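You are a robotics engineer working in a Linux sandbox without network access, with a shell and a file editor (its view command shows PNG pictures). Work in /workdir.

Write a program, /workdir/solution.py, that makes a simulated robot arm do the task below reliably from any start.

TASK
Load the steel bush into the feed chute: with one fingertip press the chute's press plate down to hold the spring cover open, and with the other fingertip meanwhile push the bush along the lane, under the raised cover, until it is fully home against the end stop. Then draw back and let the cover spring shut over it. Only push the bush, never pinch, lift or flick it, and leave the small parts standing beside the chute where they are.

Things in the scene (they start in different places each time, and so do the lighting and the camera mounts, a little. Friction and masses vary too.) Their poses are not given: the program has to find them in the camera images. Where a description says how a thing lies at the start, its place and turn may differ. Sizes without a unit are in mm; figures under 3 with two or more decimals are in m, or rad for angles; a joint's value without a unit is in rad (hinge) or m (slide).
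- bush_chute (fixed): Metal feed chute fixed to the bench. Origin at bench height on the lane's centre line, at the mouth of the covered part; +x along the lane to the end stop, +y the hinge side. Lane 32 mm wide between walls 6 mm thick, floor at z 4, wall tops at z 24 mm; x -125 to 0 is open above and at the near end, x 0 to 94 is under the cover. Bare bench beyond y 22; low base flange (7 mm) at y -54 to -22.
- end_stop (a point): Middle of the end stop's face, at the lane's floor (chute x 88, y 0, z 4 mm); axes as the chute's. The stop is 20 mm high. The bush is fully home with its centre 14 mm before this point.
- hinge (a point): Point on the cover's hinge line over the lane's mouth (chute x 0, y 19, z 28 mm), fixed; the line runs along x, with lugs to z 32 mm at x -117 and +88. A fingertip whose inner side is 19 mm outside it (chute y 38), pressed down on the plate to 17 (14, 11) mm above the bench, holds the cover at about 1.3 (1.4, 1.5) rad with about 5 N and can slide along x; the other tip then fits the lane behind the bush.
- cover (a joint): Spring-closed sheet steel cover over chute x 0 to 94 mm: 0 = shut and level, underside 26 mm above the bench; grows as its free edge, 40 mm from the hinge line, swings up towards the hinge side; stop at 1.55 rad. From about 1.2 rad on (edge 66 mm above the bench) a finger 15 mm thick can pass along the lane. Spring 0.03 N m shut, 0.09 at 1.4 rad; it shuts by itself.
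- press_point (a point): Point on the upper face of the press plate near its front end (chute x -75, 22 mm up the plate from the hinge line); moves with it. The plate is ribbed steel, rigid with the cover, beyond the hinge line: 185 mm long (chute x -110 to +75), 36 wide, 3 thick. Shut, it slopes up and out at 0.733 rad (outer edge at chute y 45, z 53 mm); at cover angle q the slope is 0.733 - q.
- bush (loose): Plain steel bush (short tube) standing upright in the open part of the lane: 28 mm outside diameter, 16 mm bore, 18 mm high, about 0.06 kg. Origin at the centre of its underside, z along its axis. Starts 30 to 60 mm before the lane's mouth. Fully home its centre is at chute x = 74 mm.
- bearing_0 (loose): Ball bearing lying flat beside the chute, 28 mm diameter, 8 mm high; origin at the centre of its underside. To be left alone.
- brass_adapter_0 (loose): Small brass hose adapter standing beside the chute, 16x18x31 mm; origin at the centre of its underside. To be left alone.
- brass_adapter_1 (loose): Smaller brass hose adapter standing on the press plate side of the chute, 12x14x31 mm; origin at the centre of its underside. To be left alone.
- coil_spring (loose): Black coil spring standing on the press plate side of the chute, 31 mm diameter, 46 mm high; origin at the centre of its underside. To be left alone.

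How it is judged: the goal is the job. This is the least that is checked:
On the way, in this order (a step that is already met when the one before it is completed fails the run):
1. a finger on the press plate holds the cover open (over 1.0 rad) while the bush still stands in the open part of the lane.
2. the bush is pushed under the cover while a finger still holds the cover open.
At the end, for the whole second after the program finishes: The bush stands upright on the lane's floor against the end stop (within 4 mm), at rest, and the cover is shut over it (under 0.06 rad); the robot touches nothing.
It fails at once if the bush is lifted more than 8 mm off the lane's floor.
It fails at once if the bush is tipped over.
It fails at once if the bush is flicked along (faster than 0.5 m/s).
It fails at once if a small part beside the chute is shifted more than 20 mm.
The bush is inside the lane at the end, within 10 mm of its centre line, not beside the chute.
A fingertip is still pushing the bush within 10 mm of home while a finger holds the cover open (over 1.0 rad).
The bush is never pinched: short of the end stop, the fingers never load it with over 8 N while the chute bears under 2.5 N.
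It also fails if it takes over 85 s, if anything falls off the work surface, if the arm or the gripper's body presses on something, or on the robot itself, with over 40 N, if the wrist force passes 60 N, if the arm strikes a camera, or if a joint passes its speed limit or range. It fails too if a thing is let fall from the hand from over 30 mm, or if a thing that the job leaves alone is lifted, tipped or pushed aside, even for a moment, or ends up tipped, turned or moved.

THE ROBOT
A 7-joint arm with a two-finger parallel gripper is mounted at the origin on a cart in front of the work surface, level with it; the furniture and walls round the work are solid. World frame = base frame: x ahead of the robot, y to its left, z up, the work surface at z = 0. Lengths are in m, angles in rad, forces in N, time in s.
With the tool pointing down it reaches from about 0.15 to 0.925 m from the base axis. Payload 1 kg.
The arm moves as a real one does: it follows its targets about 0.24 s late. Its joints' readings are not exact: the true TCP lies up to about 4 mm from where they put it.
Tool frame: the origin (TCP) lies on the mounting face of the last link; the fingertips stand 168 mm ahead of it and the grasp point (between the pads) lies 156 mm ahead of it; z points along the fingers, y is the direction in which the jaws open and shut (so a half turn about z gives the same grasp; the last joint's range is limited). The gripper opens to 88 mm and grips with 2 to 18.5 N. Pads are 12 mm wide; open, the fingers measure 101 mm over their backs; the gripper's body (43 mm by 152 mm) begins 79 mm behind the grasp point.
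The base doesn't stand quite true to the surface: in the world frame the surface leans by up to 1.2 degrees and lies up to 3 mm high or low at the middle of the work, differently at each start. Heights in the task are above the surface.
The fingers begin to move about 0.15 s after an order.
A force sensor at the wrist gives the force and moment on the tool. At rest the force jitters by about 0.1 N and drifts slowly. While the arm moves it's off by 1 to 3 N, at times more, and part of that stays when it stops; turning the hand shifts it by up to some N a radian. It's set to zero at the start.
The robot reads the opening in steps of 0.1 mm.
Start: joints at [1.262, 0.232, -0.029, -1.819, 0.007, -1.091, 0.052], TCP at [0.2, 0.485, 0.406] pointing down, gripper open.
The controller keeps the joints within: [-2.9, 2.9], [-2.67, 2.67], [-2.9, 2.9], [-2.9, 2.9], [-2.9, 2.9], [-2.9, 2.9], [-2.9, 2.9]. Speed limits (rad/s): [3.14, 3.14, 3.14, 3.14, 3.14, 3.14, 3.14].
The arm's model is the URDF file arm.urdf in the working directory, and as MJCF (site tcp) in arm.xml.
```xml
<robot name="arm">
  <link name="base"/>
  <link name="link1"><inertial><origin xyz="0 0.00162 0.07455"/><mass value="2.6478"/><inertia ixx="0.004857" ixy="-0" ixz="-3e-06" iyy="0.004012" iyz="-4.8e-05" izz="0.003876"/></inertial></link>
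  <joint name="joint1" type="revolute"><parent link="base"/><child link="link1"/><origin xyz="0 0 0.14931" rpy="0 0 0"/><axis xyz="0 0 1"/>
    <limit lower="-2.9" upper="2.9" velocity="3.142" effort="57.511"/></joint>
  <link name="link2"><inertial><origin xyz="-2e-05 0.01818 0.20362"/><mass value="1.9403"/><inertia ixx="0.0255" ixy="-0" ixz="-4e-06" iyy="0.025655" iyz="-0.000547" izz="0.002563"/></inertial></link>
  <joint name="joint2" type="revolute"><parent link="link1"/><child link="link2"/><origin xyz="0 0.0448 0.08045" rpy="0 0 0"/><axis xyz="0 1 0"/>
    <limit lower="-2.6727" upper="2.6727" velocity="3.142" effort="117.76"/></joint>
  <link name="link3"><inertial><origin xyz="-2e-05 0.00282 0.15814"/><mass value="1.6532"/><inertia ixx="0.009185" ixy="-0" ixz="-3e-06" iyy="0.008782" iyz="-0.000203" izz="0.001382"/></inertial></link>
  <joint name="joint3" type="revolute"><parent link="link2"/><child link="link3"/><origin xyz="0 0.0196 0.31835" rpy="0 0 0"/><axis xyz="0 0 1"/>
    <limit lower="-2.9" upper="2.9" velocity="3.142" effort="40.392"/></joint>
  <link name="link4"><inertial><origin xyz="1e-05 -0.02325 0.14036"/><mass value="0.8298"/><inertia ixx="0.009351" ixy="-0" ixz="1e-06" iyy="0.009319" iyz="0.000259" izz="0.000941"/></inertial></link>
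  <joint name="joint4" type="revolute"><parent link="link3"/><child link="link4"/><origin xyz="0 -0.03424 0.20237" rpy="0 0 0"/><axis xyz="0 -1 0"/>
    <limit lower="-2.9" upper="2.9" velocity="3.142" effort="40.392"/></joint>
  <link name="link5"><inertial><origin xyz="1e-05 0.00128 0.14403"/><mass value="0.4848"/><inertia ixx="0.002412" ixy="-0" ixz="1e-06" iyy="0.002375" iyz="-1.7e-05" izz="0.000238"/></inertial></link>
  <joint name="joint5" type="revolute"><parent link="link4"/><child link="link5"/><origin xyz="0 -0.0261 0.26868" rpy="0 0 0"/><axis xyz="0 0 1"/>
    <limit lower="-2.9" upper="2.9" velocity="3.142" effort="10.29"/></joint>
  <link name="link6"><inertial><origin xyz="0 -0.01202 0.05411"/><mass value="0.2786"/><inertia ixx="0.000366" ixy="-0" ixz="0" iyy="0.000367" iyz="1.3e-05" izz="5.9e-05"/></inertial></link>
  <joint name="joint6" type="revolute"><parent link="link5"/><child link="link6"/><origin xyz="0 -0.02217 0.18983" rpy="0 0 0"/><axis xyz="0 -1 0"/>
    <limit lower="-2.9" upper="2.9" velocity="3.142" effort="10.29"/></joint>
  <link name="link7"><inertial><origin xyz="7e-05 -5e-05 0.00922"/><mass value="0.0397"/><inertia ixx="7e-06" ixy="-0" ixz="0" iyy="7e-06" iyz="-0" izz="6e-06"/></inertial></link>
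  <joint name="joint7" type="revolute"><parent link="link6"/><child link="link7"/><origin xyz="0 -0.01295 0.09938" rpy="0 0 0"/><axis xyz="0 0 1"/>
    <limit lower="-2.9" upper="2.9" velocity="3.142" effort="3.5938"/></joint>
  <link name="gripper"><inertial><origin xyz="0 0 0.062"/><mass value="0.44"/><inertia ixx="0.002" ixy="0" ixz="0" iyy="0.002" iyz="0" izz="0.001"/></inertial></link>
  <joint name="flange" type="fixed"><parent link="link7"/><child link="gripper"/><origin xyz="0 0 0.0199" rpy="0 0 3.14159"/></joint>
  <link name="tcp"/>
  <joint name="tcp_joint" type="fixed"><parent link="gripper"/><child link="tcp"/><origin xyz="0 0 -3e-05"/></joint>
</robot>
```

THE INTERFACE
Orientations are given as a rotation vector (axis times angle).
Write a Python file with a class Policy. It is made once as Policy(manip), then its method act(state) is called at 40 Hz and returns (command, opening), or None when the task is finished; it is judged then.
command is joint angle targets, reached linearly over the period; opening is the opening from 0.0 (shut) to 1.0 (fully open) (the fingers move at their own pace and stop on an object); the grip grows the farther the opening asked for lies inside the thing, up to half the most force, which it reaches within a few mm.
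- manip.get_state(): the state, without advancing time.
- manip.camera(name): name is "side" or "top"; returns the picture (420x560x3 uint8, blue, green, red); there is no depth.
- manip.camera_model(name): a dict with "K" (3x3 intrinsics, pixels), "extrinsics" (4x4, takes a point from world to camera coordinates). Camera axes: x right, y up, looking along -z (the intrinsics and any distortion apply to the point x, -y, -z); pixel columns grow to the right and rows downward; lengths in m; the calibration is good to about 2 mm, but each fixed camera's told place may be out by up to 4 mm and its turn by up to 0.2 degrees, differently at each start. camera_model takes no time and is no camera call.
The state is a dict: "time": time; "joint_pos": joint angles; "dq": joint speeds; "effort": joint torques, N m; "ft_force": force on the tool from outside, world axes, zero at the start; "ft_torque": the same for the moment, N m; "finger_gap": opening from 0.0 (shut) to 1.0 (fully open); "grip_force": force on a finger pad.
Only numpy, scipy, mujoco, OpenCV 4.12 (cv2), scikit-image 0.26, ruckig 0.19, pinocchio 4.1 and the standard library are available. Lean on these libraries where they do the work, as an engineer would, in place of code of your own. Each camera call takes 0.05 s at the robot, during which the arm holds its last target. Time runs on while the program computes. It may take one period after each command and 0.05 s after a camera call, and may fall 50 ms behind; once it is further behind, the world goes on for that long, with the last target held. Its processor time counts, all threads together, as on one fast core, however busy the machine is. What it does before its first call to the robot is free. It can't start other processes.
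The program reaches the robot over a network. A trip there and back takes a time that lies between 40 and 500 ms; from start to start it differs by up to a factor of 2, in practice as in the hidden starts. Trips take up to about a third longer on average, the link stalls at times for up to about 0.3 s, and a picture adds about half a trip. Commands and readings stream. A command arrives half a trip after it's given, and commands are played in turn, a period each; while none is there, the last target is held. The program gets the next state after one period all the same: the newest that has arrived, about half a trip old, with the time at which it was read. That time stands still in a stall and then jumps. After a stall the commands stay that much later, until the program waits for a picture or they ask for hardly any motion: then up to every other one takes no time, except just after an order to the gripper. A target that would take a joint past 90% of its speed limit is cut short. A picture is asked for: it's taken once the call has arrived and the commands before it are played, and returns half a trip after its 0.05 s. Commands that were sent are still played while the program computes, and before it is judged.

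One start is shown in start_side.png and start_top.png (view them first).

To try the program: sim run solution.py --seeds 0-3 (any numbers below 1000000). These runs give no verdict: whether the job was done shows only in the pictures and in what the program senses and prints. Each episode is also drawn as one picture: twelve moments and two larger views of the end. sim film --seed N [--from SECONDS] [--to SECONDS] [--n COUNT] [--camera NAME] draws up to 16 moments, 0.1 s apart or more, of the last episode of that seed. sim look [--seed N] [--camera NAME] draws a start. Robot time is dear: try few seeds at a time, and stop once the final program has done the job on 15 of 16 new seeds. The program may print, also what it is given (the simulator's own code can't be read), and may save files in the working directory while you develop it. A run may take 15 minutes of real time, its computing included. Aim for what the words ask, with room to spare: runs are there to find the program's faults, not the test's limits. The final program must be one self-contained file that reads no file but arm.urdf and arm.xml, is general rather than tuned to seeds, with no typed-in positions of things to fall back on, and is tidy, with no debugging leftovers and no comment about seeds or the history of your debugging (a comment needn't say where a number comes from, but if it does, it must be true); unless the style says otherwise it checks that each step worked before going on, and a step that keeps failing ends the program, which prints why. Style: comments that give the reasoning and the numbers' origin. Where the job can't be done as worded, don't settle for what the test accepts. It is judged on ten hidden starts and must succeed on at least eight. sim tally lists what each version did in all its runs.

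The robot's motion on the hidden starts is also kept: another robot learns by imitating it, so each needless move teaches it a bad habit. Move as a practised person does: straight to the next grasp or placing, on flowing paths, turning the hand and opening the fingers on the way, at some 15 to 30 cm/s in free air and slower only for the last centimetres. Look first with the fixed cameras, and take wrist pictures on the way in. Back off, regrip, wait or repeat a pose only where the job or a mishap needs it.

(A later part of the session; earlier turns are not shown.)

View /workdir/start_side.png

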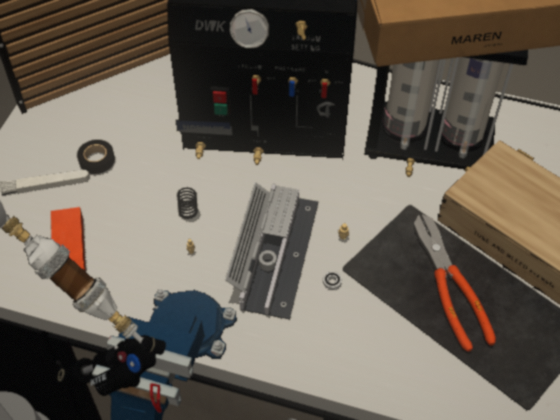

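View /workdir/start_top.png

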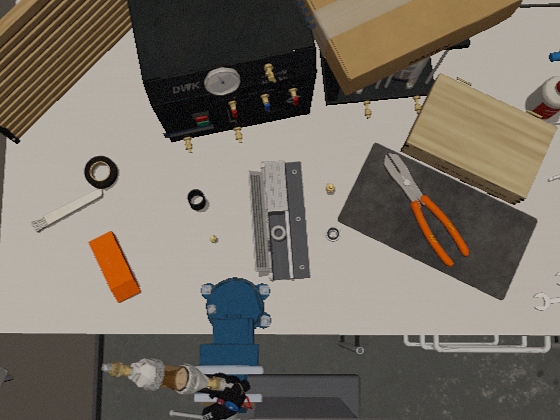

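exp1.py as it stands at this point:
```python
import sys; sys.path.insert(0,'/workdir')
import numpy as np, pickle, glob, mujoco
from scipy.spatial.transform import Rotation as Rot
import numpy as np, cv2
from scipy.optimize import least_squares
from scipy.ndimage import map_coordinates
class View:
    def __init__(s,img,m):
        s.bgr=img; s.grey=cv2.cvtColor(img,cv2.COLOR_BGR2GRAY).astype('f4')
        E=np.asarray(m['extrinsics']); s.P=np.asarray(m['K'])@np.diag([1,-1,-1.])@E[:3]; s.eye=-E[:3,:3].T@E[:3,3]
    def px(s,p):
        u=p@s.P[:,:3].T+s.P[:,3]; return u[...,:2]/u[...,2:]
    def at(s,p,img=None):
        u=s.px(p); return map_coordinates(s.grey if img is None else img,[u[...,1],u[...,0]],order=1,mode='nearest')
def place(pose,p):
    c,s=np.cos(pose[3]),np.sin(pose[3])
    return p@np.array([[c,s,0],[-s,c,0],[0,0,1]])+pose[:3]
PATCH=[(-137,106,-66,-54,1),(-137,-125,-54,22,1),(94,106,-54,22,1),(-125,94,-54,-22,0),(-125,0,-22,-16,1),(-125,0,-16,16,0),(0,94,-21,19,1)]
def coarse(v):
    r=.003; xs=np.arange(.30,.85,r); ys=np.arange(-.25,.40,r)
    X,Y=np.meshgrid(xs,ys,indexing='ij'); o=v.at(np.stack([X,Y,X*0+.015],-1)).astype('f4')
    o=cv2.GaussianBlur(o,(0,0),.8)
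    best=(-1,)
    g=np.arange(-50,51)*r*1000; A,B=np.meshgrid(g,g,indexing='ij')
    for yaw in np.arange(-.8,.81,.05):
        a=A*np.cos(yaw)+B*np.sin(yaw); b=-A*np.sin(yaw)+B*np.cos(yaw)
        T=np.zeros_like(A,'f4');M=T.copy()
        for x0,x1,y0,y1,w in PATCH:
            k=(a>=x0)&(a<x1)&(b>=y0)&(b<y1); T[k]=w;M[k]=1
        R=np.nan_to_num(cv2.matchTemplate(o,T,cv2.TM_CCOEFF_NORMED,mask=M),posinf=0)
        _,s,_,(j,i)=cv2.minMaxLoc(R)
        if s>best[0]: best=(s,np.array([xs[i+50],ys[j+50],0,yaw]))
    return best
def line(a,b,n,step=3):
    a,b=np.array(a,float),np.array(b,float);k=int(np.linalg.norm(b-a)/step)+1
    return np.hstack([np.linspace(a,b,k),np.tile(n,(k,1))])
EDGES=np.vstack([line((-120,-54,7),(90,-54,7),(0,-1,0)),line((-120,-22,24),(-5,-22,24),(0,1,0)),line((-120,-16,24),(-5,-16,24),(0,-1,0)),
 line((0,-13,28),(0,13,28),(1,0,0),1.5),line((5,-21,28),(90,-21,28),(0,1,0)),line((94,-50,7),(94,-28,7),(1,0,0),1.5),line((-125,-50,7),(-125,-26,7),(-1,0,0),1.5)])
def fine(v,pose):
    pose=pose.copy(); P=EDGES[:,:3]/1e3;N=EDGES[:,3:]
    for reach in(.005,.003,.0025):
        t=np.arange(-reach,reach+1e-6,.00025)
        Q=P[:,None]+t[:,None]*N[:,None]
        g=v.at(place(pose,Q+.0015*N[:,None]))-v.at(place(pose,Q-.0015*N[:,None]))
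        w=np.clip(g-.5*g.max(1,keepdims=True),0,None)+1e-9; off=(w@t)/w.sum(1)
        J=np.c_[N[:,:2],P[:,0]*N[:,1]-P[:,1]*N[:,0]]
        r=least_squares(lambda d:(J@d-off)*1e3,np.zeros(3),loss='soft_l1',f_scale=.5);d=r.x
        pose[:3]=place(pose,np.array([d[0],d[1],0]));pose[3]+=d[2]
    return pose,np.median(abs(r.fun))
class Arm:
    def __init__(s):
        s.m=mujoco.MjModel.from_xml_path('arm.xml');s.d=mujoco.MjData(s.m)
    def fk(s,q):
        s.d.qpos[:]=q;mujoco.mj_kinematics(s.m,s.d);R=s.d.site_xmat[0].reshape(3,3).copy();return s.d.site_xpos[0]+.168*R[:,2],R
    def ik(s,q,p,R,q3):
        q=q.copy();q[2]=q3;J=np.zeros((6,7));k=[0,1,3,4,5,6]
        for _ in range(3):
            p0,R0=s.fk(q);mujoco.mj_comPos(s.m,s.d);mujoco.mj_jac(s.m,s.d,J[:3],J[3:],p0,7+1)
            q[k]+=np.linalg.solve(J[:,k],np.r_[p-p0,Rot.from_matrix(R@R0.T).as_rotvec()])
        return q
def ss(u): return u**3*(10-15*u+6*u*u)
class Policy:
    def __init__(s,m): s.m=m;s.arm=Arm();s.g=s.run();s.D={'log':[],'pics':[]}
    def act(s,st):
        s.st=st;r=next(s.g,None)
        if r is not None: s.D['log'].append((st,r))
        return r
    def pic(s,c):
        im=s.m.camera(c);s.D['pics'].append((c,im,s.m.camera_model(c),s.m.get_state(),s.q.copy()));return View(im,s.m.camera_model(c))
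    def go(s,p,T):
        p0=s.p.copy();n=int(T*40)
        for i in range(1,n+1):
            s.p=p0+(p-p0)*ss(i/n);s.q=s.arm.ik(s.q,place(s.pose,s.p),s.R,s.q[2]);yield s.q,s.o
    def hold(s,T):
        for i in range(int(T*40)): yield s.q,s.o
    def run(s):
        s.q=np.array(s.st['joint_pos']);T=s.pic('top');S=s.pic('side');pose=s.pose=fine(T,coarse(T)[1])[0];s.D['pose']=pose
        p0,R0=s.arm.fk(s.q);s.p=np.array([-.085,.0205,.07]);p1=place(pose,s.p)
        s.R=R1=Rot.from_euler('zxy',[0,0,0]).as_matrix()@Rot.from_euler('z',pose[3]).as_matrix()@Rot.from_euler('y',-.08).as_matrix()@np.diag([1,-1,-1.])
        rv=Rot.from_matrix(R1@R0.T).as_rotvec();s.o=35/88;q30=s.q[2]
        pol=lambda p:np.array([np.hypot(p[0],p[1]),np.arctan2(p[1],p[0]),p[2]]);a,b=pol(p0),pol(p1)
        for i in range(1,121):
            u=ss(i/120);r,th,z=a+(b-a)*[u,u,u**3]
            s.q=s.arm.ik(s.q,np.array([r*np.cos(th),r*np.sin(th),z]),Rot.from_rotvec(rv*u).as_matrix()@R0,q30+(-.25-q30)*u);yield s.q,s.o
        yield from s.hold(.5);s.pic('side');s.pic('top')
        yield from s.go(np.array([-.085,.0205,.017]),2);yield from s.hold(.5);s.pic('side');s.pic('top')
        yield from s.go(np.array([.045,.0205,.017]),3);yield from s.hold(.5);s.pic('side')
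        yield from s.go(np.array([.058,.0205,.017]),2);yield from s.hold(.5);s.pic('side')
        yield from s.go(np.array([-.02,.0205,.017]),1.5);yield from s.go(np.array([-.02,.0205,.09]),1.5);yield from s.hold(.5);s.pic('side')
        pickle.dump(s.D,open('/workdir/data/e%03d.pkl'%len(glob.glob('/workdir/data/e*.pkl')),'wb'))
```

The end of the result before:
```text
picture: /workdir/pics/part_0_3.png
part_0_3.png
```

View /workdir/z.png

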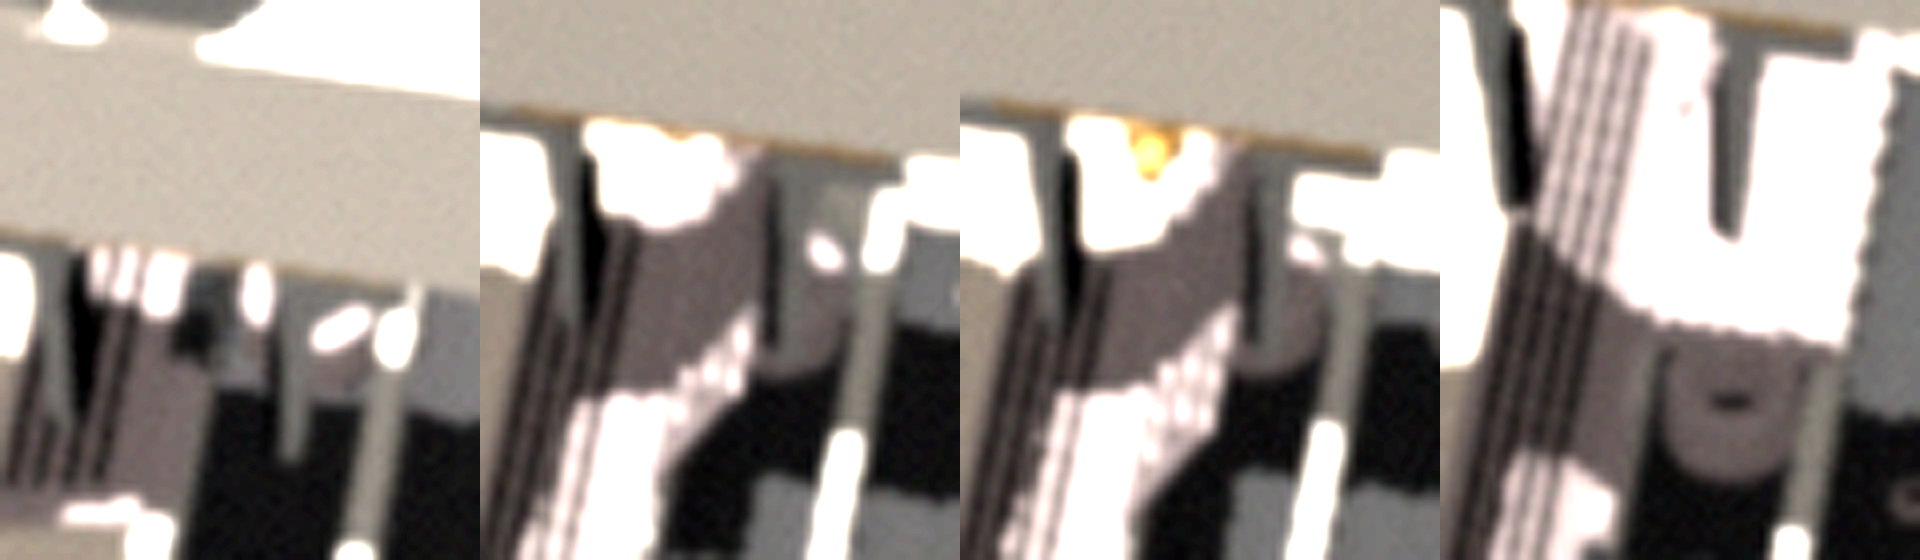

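```bash
cd /workdir; python - <<'E'
from exp1 import *
D=pickle.load(open('data/e000.pkl','rb'));a=Arm();pose=D['pose'];Rz=Rot.from_euler('z',pose[3]).as_matrix()
for st,(q,o) in D['log']:
  if 7.05<st['time']<8.1 or 19.1<st['time']<19.7:
    p=(a.fk(st['joint_pos'])[0]-pose[:3])@Rz*1e3
    print('%.3f'%st['time'],p.round(1),(st['ft_force']@Rz).round(2),(st['ft_torque']@Rz).round(2),round(st['grip_force'],3))
t=np.array([st['time'] for st,_ in D['log']]);print(np.unique(np.diff(t).round(2),return_counts=True))
c,im,m,st,q=D['pics'][5];v=View(im,m)
for q in np.arange(.9,1.55,.05):
    P=np.array([[x,.019-.04*np.cos(q),.028+.04*np.sin(q)] for x in np.arange(.005,.09,.003)]);d=np.array([0,.0015,0])
    print(round(q,2),(v.at(place(pose,P+d))-v.at(place(pose,P-d))).mean().round(1))
E
```

```text
7.075 [-85.   20.5  59.7] [-0.07 -0.45 -0.04] [ 0.    0.02 -0.01] 0.0
7.100 [-85.   20.5  58.7] [ 0.13 -0.09 -0.13] [-0.    0.02 -0.01] 0.0
7.125 [-85.   20.5  57.8] [ 0.1  -0.23 -0.64] [ 0.    0.03 -0.01] 0.0
7.150 [-85.   20.5  56.7] [ 0.38 -0.23 -0.61] [0.01 0.03 0.01] 0.0
7.200 [-85.   20.5  54.6] [-0.05 -0.22 -0.19] [ 0.    0.03 -0.01] 0.0
7.225 [-85.   20.5  53.6] [ 0.38 -0.07 -0.23] [-0.01  0.03  0.  ] 0.0
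7.250 [-85.   20.5  52.4] [ 0.25 -0.26 -0.27] [ 0.01  0.03 -0.01] 0.0
7.275 [-85.   20.5  51.3] [-0.15 -0.12 -0.34] [-0.    0.02  0.  ] 0.0
7.300 [-85.   20.5  50.2] [-0.02 -0.24 -0.37] [ 0.    0.04 -0.  ] 0.0
7.308 [-85.   20.5  49.8] [-0.27 -0.53 -0.48] [-0.    0.03 -0.01] 0.0
7.317 [-85.   20.5  49.4] [-0.31 -0.17 -0.28] [ 0.    0.03 -0.  ] 0.0
7.317 [-85.   20.5  49.4] [-0.31 -0.17 -0.28] [ 0.    0.03 -0.  ] 0.0
7.317 [-85.   20.5  49.4] [-0.31 -0.17 -0.28] [ 0.    0.03 -0.  ] 0.0
7.408 [-85.   20.5  45. ] [-0.3  -0.15  1.06] [ 0.01  0.04 -0.01] 0.716
7.433 [-84.9  20.5  43.9] [-0.05 -0.18  1.07] [0.01 0.04 0.  ] 0.614
7.458 [-84.8  20.5  42.8] [-0.46 -0.21  1.33] [0.02 0.05 0.  ] 0.638
7.483 [-84.7  20.4  41.7] [-0.11 -0.26  1.49] [0.03 0.04 0.  ] 0.684
7.508 [-84.6  20.5  40.5] [ 0.08 -0.34  1.3 ] [ 0.05  0.03 -0.  ] 0.728
7.533 [-84.5  20.5  39.4] [ 0.35 -0.36  1.61] [0.05 0.02 0.01] 0.777
7.558 [-84.5  20.5  38.2] [ 0.09 -0.26  1.74] [0.08 0.02 0.  ] 0.825
7.583 [-84.4  20.5  37.1] [ 0.02 -0.21  1.87] [0.1  0.02 0.  ] 0.876
7.608 [-84.4  20.5  35.9] [-0.17  0.15  2.21] [ 0.11  0.01 -0.  ] 0.927
7.642 [-84.4  20.6  34.5] [-0.26  0.19  2.23] [0.15 0.   0.01] 0.997
7.667 [-84.4  20.6  33.4] [-0.23  0.27  2.53] [ 0.17 -0.01  0.  ] 1.049
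7.692 [-84.4  20.7  32.3] [-0.26  0.48  2.29] [ 0.2  -0.01  0.01] 1.101
7.717 [-84.4  20.7  31.2] [-0.25  0.42  2.54] [ 0.24 -0.01  0.01] 1.152
7.742 [-84.4  20.7  30.2] [-0.06  0.67  2.63] [ 0.27 -0.02  0.01] 1.201
7.767 [-84.4  20.8  29.2] [0.01 0.95 2.69] [ 0.29 -0.01  0.01] 1.248
7.800 [-84.4  20.9  28. ] [-0.22  0.75  2.75] [ 0.34 -0.03  0.01] 1.307
7.825 [-84.4  20.9  27.1] [-0.1   1.21  2.91] [ 0.37 -0.03  0.03] 1.349
7.850 [-84.4  21.   26.2] [0.03 1.25 2.86] [ 0.41 -0.04  0.02] 1.388
7.875 [-84.4  21.   25.4] [0.17 1.47 3.18] [ 0.42 -0.05  0.02] 1.424
7.900 [-84.4  21.   24.6] [-0.09  1.81  3.18] [ 0.45 -0.06  0.02] 1.458
7.925 [-84.4  21.   23.8] [0.06 1.85 2.99] [ 0.49 -0.06  0.01] 1.492
7.950 [-84.4  21.1  23.1] [0.1  2.25 2.96] [ 0.51 -0.08  0.02] 1.519
7.975 [-84.3  21.   22.5] [0.28 2.46 2.57] [ 0.52 -0.07  0.02] 1.545
8.000 [-84.3  21.   21.9] [0.34 2.29 2.82] [ 0.52 -0.1   0.02] 1.563
8.025 [-84.3  21.   21.3] [0.42 2.29 3.12] [ 0.52 -0.12  0.02] 1.579
8.050 [-84.3  21.   20.8] [0.66 1.99 2.81] [ 0.49 -0.13  0.01] 1.595
8.075 [-84.3  20.9  20.3] [0.8  1.96 2.83] [ 0.5  -0.14  0.01] 1.609
8.092 [-84.3  20.9  20. ] [0.79 2.05 2.86] [ 0.49 -0.15 -0.  ] 1.617
8.092 [-84.3  20.9  20. ] [0.79 2.05 2.86] [ 0.49 -0.15 -0.  ] 1.617
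19.125 [-21.7  20.4  22. ] [1.48 1.55 1.8 ] [ 0.36 -0.28 -0.03] 1.196
19.142 [-21.8  20.4  22.7] [1.48 1.31 1.28] [ 0.33 -0.27 -0.01] 1.143
19.150 [-21.8  20.3  23.1] [1.64 1.35 1.45] [ 0.32 -0.25 -0.01] 1.116
19.175 [-22.   20.2  24.2] [1.35 0.75 1.76] [ 0.27 -0.25 -0.02] 1.029
19.200 [-22.2  20.1  25.4] [1.7  0.33 1.33] [ 0.18 -0.25 -0.02] 0.936
19.225 [-22.4  19.9  26.7] [ 1.06 -0.33  1.24] [ 0.06 -0.26 -0.04] 0.834
19.250 [-22.7  19.8  28.1] [ 1.3  -1.06  1.5 ] [-0.07 -0.2  -0.03] 0.723
19.275 [-22.9  19.6  29.7] [ 0.57 -1.24  1.14] [-0.17 -0.11 -0.02] 0.643
19.317 [-23.3  19.6  32.3] [ 0.43 -1.52  0.42] [-0.19 -0.02 -0.01] 0.537
19.342 [-23.4  19.5  33.9] [-0.13 -1.46  0.41] [-0.17  0.01 -0.02] 0.475
19.367 [-23.5  19.5  35.7] [-0.29 -1.21  0.24] [-0.15  0.03 -0.02] 0.418
19.392 [-23.4  19.5  37.6] [-0.05 -1.32 -0.16] [-0.13  0.04 -0.01] 0.364
19.417 [-23.3  19.5  39.6] [-0.26 -1.43  0.17] [-0.12  0.05 -0.01] 0.32
19.442 [-23.   19.5  41.7] [-0.46 -0.88  0.12] [-0.11  0.06 -0.01] 0.283
19.475 [-22.6  19.5  44.6] [ 0.16 -1.02 -0.28] [-0.12  0.04 -0.01] 0.251
19.500 [-22.2  19.7  46.8] [ 0.16 -0.77 -0.6 ] [-0.01  0.03 -0.  ] 0.0
19.525 [-21.9  19.8  49.1] [ 0.72 -0.53 -0.46] [-0.    0.04  0.  ] 0.0
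19.550 [-21.6  19.9  51.4] [ 0.87 -0.21 -0.32] [-0.    0.02  0.  ] 0.0
19.575 [-21.3  20.   53.7] [ 0.33 -0.07  0.02] [ 0.01  0.03 -0.01] 0.0
19.600 [-21.1  20.1  56. ] [ 0.04 -0.33 -0.01] [0.01 0.04 0.  ] 0.0
19.617 [-20.9  20.2  57.4] [ 0.06 -0.24  0.02] [-0.01  0.03  0.  ] 0.0
19.642 [-20.6  20.3  59.4] [ 0.2  -0.12  0.3 ] [0.   0.02 0.  ] 0.0
19.667 [-20.4  20.3  61.2] [0.13 0.03 0.09] [-0.01  0.02  0.01] 0.0
19.692 [-20.3  20.4  62.8] [ 0.38 -0.06  0.17] [ 0.01  0.03 -0.  ] 0.0
(array([0.  , 0.01, 0.02, 0.03, 0.04, 0.05, 0.06, 0.07, 0.08, 0.09, 0.12,
       0.13, 0.15, 0.24, 0.62, 0.67, 1.08, 1.12, 1.28]), array([ 40,  23, 241, 276,  10,   3,   7,   6,   1,   2,   2,   1,   1,
         1,   1,   1,   1,   1,   1]))
0.9 -5.0
0.95 4.2
1.0 30.3
1.05 12.1
1.1 -17.3
1.15 2.2
1.2 15.4
1.25 -12.2
1.3 -10.8
1.35 17.0
1.4 3.2
1.45 -9.3
1.5 28.5
```

```bash
cd /workdir; sed -n '1,/^def ss/p' exp1.py > exp2.py; cat >> exp2.py <<'E'
from ruckig import Ruckig,InputParameter,OutputParameter,Result,Synchronization
def bush(v,pose):
    X,Y=np.meshgrid(np.arange(-.11,-.0149,.0005),np.arange(-.003,.0031,.0005),indexing='ij');C=np.stack([X,Y,X*0+.022],-1)[:,:,None]
    a=np.linspace(0,2*np.pi,24,endpoint=False);U=np.c_[np.cos(a),np.sin(a),a*0];k=abs(np.cos(a))>.6
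    f=lambda r,U:v.at(place(pose,C+r*U)).mean(-1)
    S=f(.011,U)-.5*f(.0055,U)-.5*f(.0165,U[k]);i=np.unravel_index(S.argmax(),S.shape);return X[i],Y[i],S[i]
class Policy:
    def __init__(s,m): s.m=m;s.arm=Arm();s.g=s.run();s.D={'log':[],'pics':[]};s.ph=''
    def act(s,st):
        s.st=st;r=next(s.g,None)
        if r is not None: s.D['log'].append((st,r,s.ph))
        return r
    def pic(s,c):
        im=s.m.camera(c);s.D['pics'].append((c,im,s.m.camera_model(c),s.m.get_state(),s.q.copy()));return View(im,s.m.camera_model(c))
    def step(s,p,v):
        s.i.target_position=list(p);s.i.max_velocity=list(v);r=s.otg.update(s.i,s.out);s.out.pass_to_input(s.i);s.done=r==Result.Finished
        s.p=np.array(s.out.new_position);s.q=s.arm.ik(s.q,place(s.pose,s.p),s.R,s.q[2]);return s.q,s.o
    def go(s,p,v):
        s.done=False
        while not s.done: yield s.step(p,v)
    def hold(s,T):
        for i in range(int(T*40)): yield s.q,s.o
    def here(s): return (s.arm.fk(s.st['joint_pos'])[0]-s.pose[:3])@s.Rz
    def run(s):
        s.q=np.array(s.st['joint_pos']);T=s.pic('top');S=s.pic('side');pose=s.pose=fine(T,coarse(T)[1])[0];s.D['pose']=pose
        b=s.D['bush']=bush(T,pose);print(pose,b);s.Rz=Rot.from_euler('z',pose[3]).as_matrix()
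        p0,R0=s.arm.fk(s.q);s.p=np.array([b[0]-.034,.0195,.07]);p1=place(pose,s.p)
        s.R=R1=s.Rz@Rot.from_euler('y',-.08).as_matrix()@np.diag([1,-1,-1.])
        rv=Rot.from_matrix(R1@R0.T).as_rotvec();s.o=37/88;q30=s.q[2]
        pol=lambda p:np.array([np.hypot(p[0],p[1]),np.arctan2(p[1],p[0]),p[2]]);a,b=pol(p0),pol(p1)
        for i in range(1,121):
            u=ss(i/120);r,th,z=a+(b-a)*[u,u,u**3]
            s.q=s.arm.ik(s.q,np.array([r*np.cos(th),r*np.sin(th),z]),Rot.from_rotvec(rv*u).as_matrix()@R0,q30+(-.25-q30)*u);yield s.q,s.o
        yield from s.hold(.6);s.pic('side');s.pic('top')
        s.otg=Ruckig(3,.025);s.i=InputParameter(3);s.out=OutputParameter(3);s.i.current_position=list(s.p);s.i.max_acceleration=[.3]*3;s.i.max_jerk=[3.]*3;s.i.synchronization=Synchronization.No
        g=s.p.copy();g[2]=.02;on=None;last=s.here();s.done=False;s.ph='press'
        while not s.done or on is None:
            h=s.here()
            if on is None and s.st['grip_force']>.1: on=(h[2]+last[2])/2;print('onset',last[2],h[2]);g[2]=on-.039
            last=h;yield s.step(g,[.04]*3)
            if s.st['time']>20:return
        yield from s.hold(.6);s.pic('side');s.pic('top');s.ph='push'
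        g[0]=.042;yield from s.go(g,[.07]*3)
        g[0]=.066;s.done=False;F=[]
        while not s.done:
            F.append(-(s.st['ft_force']@s.Rz)[0])
            if s.here()[0]>.04 and F[-1]>np.median(F)+3:break
            yield s.step(g,[.006]*3)
        s.ph='back';g[0]=-.02;yield from s.go(g,[.1]*3);s.ph='up';yield from s.go([-.075,g[1],.09],[.06,.1,.08]);yield from s.hold(.5);s.pic('side');s.pic('top')
        pickle.dump(s.D,open('/workdir/data/e%03d.pkl'%len(glob.glob('/workdir/data/e*.pkl')),'wb'))
E
for s in 1 2 4 6; do sim run exp2.py --seeds $s; done
cat > show2.py <<'E'
from exp1 import *
a=Arm();rows=[]
for f in sys.argv[1:]:
  D=pickle.load(open(f,'rb'));pose=D['pose'];L=[]
  for c,im,m,st,q in D['pics'][2:]:
    v=View(im,m);u=v.px(place(pose,np.array([-.02,0.01,.06]))).astype(int);k=2.6
    L.append(cv2.resize(im[u[1]-75:u[1]+75,u[0]-62:u[0]+62],None,fx=k,fy=k,interpolation=cv2.INTER_CUBIC))
  rows.append(np.hstack(L))
cv2.imwrite('z.png',np.vstack(rows))
E
python show2.py data/e00[1-4].pkl
```

View /workdir/z.png

```text
seed 1: ran (23.26 s, 0.12 s of it while the program computed)
  peaks (forces smoothed over 0.04 s; joint_speed as a share of its limit): {'wrist_N': 17.54, 'joint_speed': 0.15}
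  printed:
    [0.55044598 0.12200519 0.         0.35711099] (np.float64(-0.05049999999999995), np.float64(-0.001), np.float32(82.395744))
    onset 0.05127064458103045 0.05034477842749177
seed 1 drawn, picture: /workdir/pics/film_10_1.png
1 run
seed 2: ran (21.08 s, 0.19 s of it while the program computed)
  peaks (forces smoothed over 0.04 s; joint_speed as a share of its limit): {'wrist_N': 19.24, 'joint_speed': 0.14}
  printed:
    [ 0.54887877  0.06748293  0.         -0.32048143] (np.float64(-0.05449999999999995), np.float64(0.0015000000000000005), np.float32(103.90516))
    onset 0.051882127743017925 0.050903522446549776
seed 2 drawn, picture: /workdir/pics/film_11_2.png
1 run
seed 4: ran (21.52 s, 0.14 s of it while the program computed)
  peaks (forces smoothed over 0.04 s; joint_speed as a share of its limit): {'wrist_N': 17.65, 'joint_speed': 0.16}
  printed:
    [ 0.54905627  0.03212072  0.         -0.34080124] (np.float64(-0.04199999999999994), np.float64(0.0), np.float32(93.05261))
    onset 0.05579753414204064 0.05482293014804218
seed 4 drawn, picture: /workdir/pics/film_12_4.png
1 run
seed 6: ran (22.52 s, 0.13 s of it while the program computed)
  peaks (forces smoothed over 0.04 s; joint_speed as a share of its limit): {'wrist_N': 22.69, 'joint_speed': 0.14}
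  printed:
    [ 0.54429832  0.08342729  0.         -0.0483359 ] (np.float64(-0.04249999999999994), np.float64(-0.0005), np.float32(83.38873))
    onset 0.05550129744535054 0.05452964248676542
seed 6 drawn, picture: /workdir/pics/film_13_6.png
1 run
```

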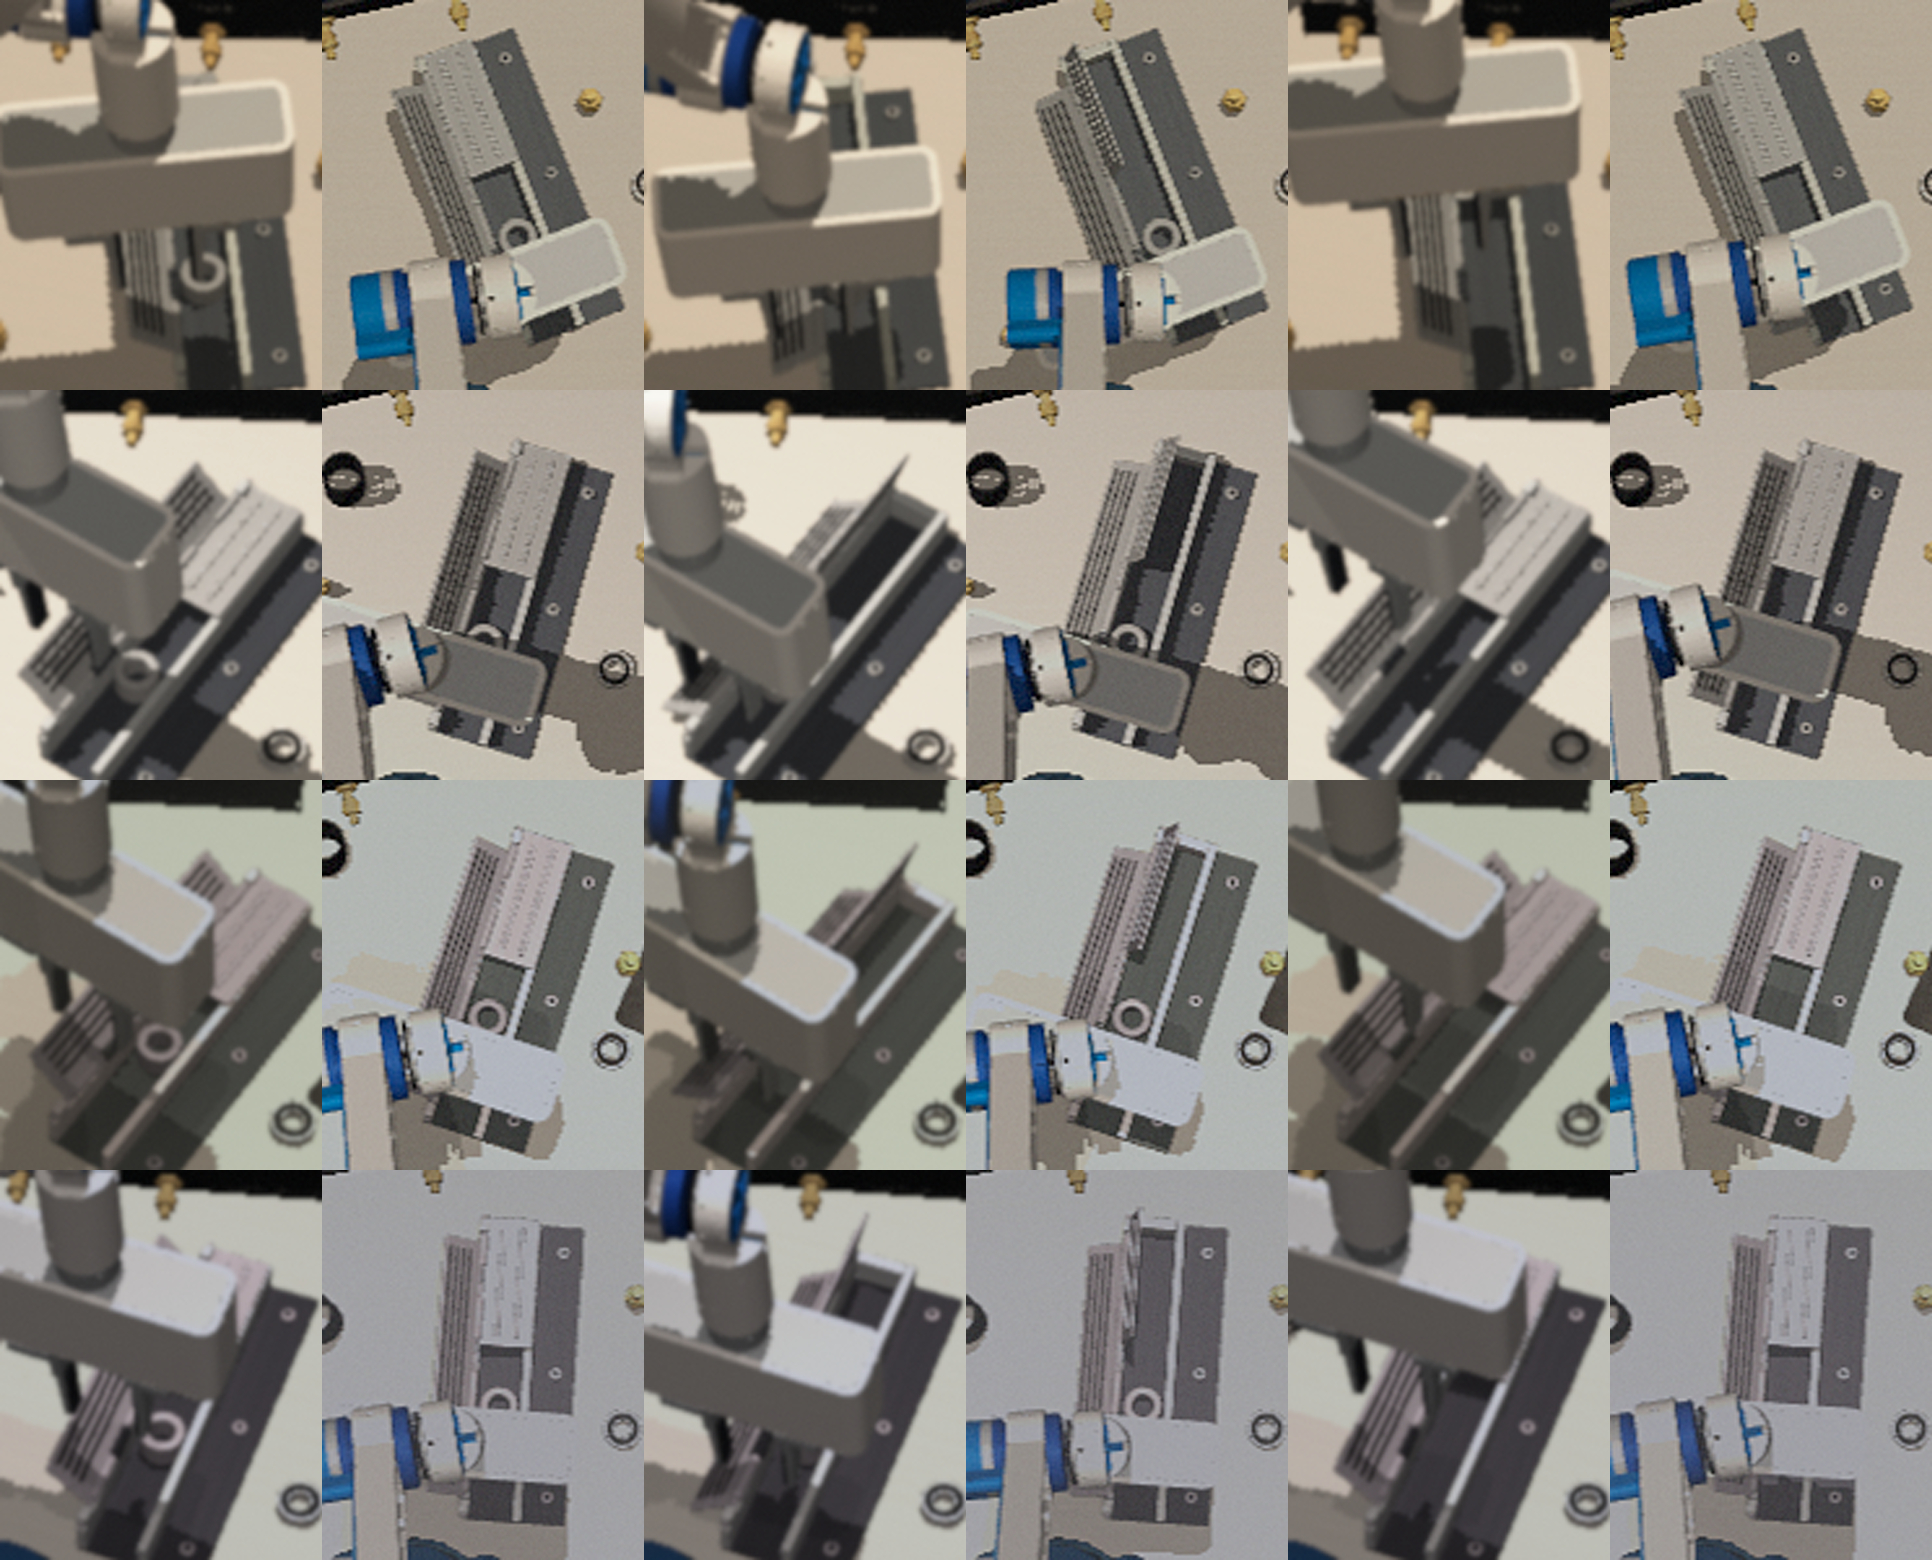

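```bash
cd /workdir; cat > plot.py <<'E'
from exp1 import *
a=Arm();rows=[]
def panel(xs,ys,xr,yr,title,W=480,H=300):
    I=np.full((H,W,3),255,'u1');f=lambda x,y:np.c_[(np.array(x)-xr[0])/(xr[1]-xr[0])*W,H-(np.array(y)-yr[0])/(yr[1]-yr[0])*H].astype(np.int32)
    for y in range(yr[0],yr[1],2):cv2.polylines(I,[f(xr,[y,y])],0,(220,)*3 if y else (0,0,0))
    for x in range(xr[0],xr[1],10):cv2.polylines(I,[f([x,x],yr)],0,(220,)*3);cv2.putText(I,str(x),(int(f([x],[0])[0,0]),H-3),0,.3,(0,0,0))
    for y,c in zip(ys,[(0,0,255),(0,160,0),(255,0,0),(0,0,0),(200,0,200)]):cv2.polylines(I,[f(xs,y)],0,c,1,cv2.LINE_AA)
    cv2.putText(I,title,(5,15),0,.5,(0,0,0));return I
for f in sys.argv[1:]:
  D=pickle.load(open(f,'rb'));pose=D['pose'];Rz=Rot.from_euler('z',pose[3]).as_matrix();L=[]
  for ph,ax,xr in(('press',2,(0,70)),('push',0,(-100,70)),('push',0,(40,70)),('back',0,(-30,70))):
    G=[l for l in D['log'] if l[2]==ph or (xr[0]==40 and l[2]=='back')]
    P=np.array([(a.fk(l[0]['joint_pos'])[0]-pose[:3])@Rz*1e3 for l in G]);F=np.array([l[0]['ft_force']@Rz for l in G]);g=np.array([l[0]['grip_force'] for l in G])
    L.append(panel(P[:,ax],[-F[:,0],F[:,1],F[:,2],2*g]+([P[:,2]-P[0,2]] if ax==0 else []),xr,(-6,20) if ax==0 else (-2,8),f+ph))
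  rows.append(np.hstack(L))
cv2.imwrite('z.png',np.vstack(rows))
E
python plot.py data/e00[1-4].pkl
cat > hand.py <<'E'
from exp1 import *
a=Arm()
def outline(hx=.0215,hy=.076,r=.010):
    L=[]
    for y in np.arange(.036,hy-r,.002): L+=[(hx,y,1,0),(-hx,y,-1,0)]
    for x in np.linspace(-hx+r,hx-r,14): L.append((x,hy,0,1))
    for t in np.linspace(0,np.pi/2,8):
        for s in(1,-1):L.append((s*(hx-r+r*np.cos(t)),hy-r+r*np.sin(t),s*np.cos(t),np.sin(t)))
    return np.array(L)
rows=[]
for f in sorted(glob.glob('data/e*.pkl')):
  D=pickle.load(open(f,'rb'));L=[]
  for c,im,m,st,q in D['pics'][2:6]:
    v=View(im,m);p,R=a.fk(st['joint_pos'])
    X,Y=np.meshgrid(np.arange(.04,-.04,-.00025),np.arange(.0,.1,.00025),indexing='ij')
    u=v.px(p+np.stack([X,Y,X*0-.14],-1)@R.T).astype('f4');L.append(cv2.remap(im,u[...,0],u[...,1],cv2.INTER_CUBIC))
    o=outline()
    for x,y,_,_ in o: cv2.circle(L[-1],(int(y/.00025),int((.04-x)/.00025)),1,(0,0,255),-1)
  rows.append(np.hstack(L))
cv2.imwrite('z2.png',np.vstack(rows))
E
python hand.py
```

View /workdir/z.png

View /workdir/z2.png

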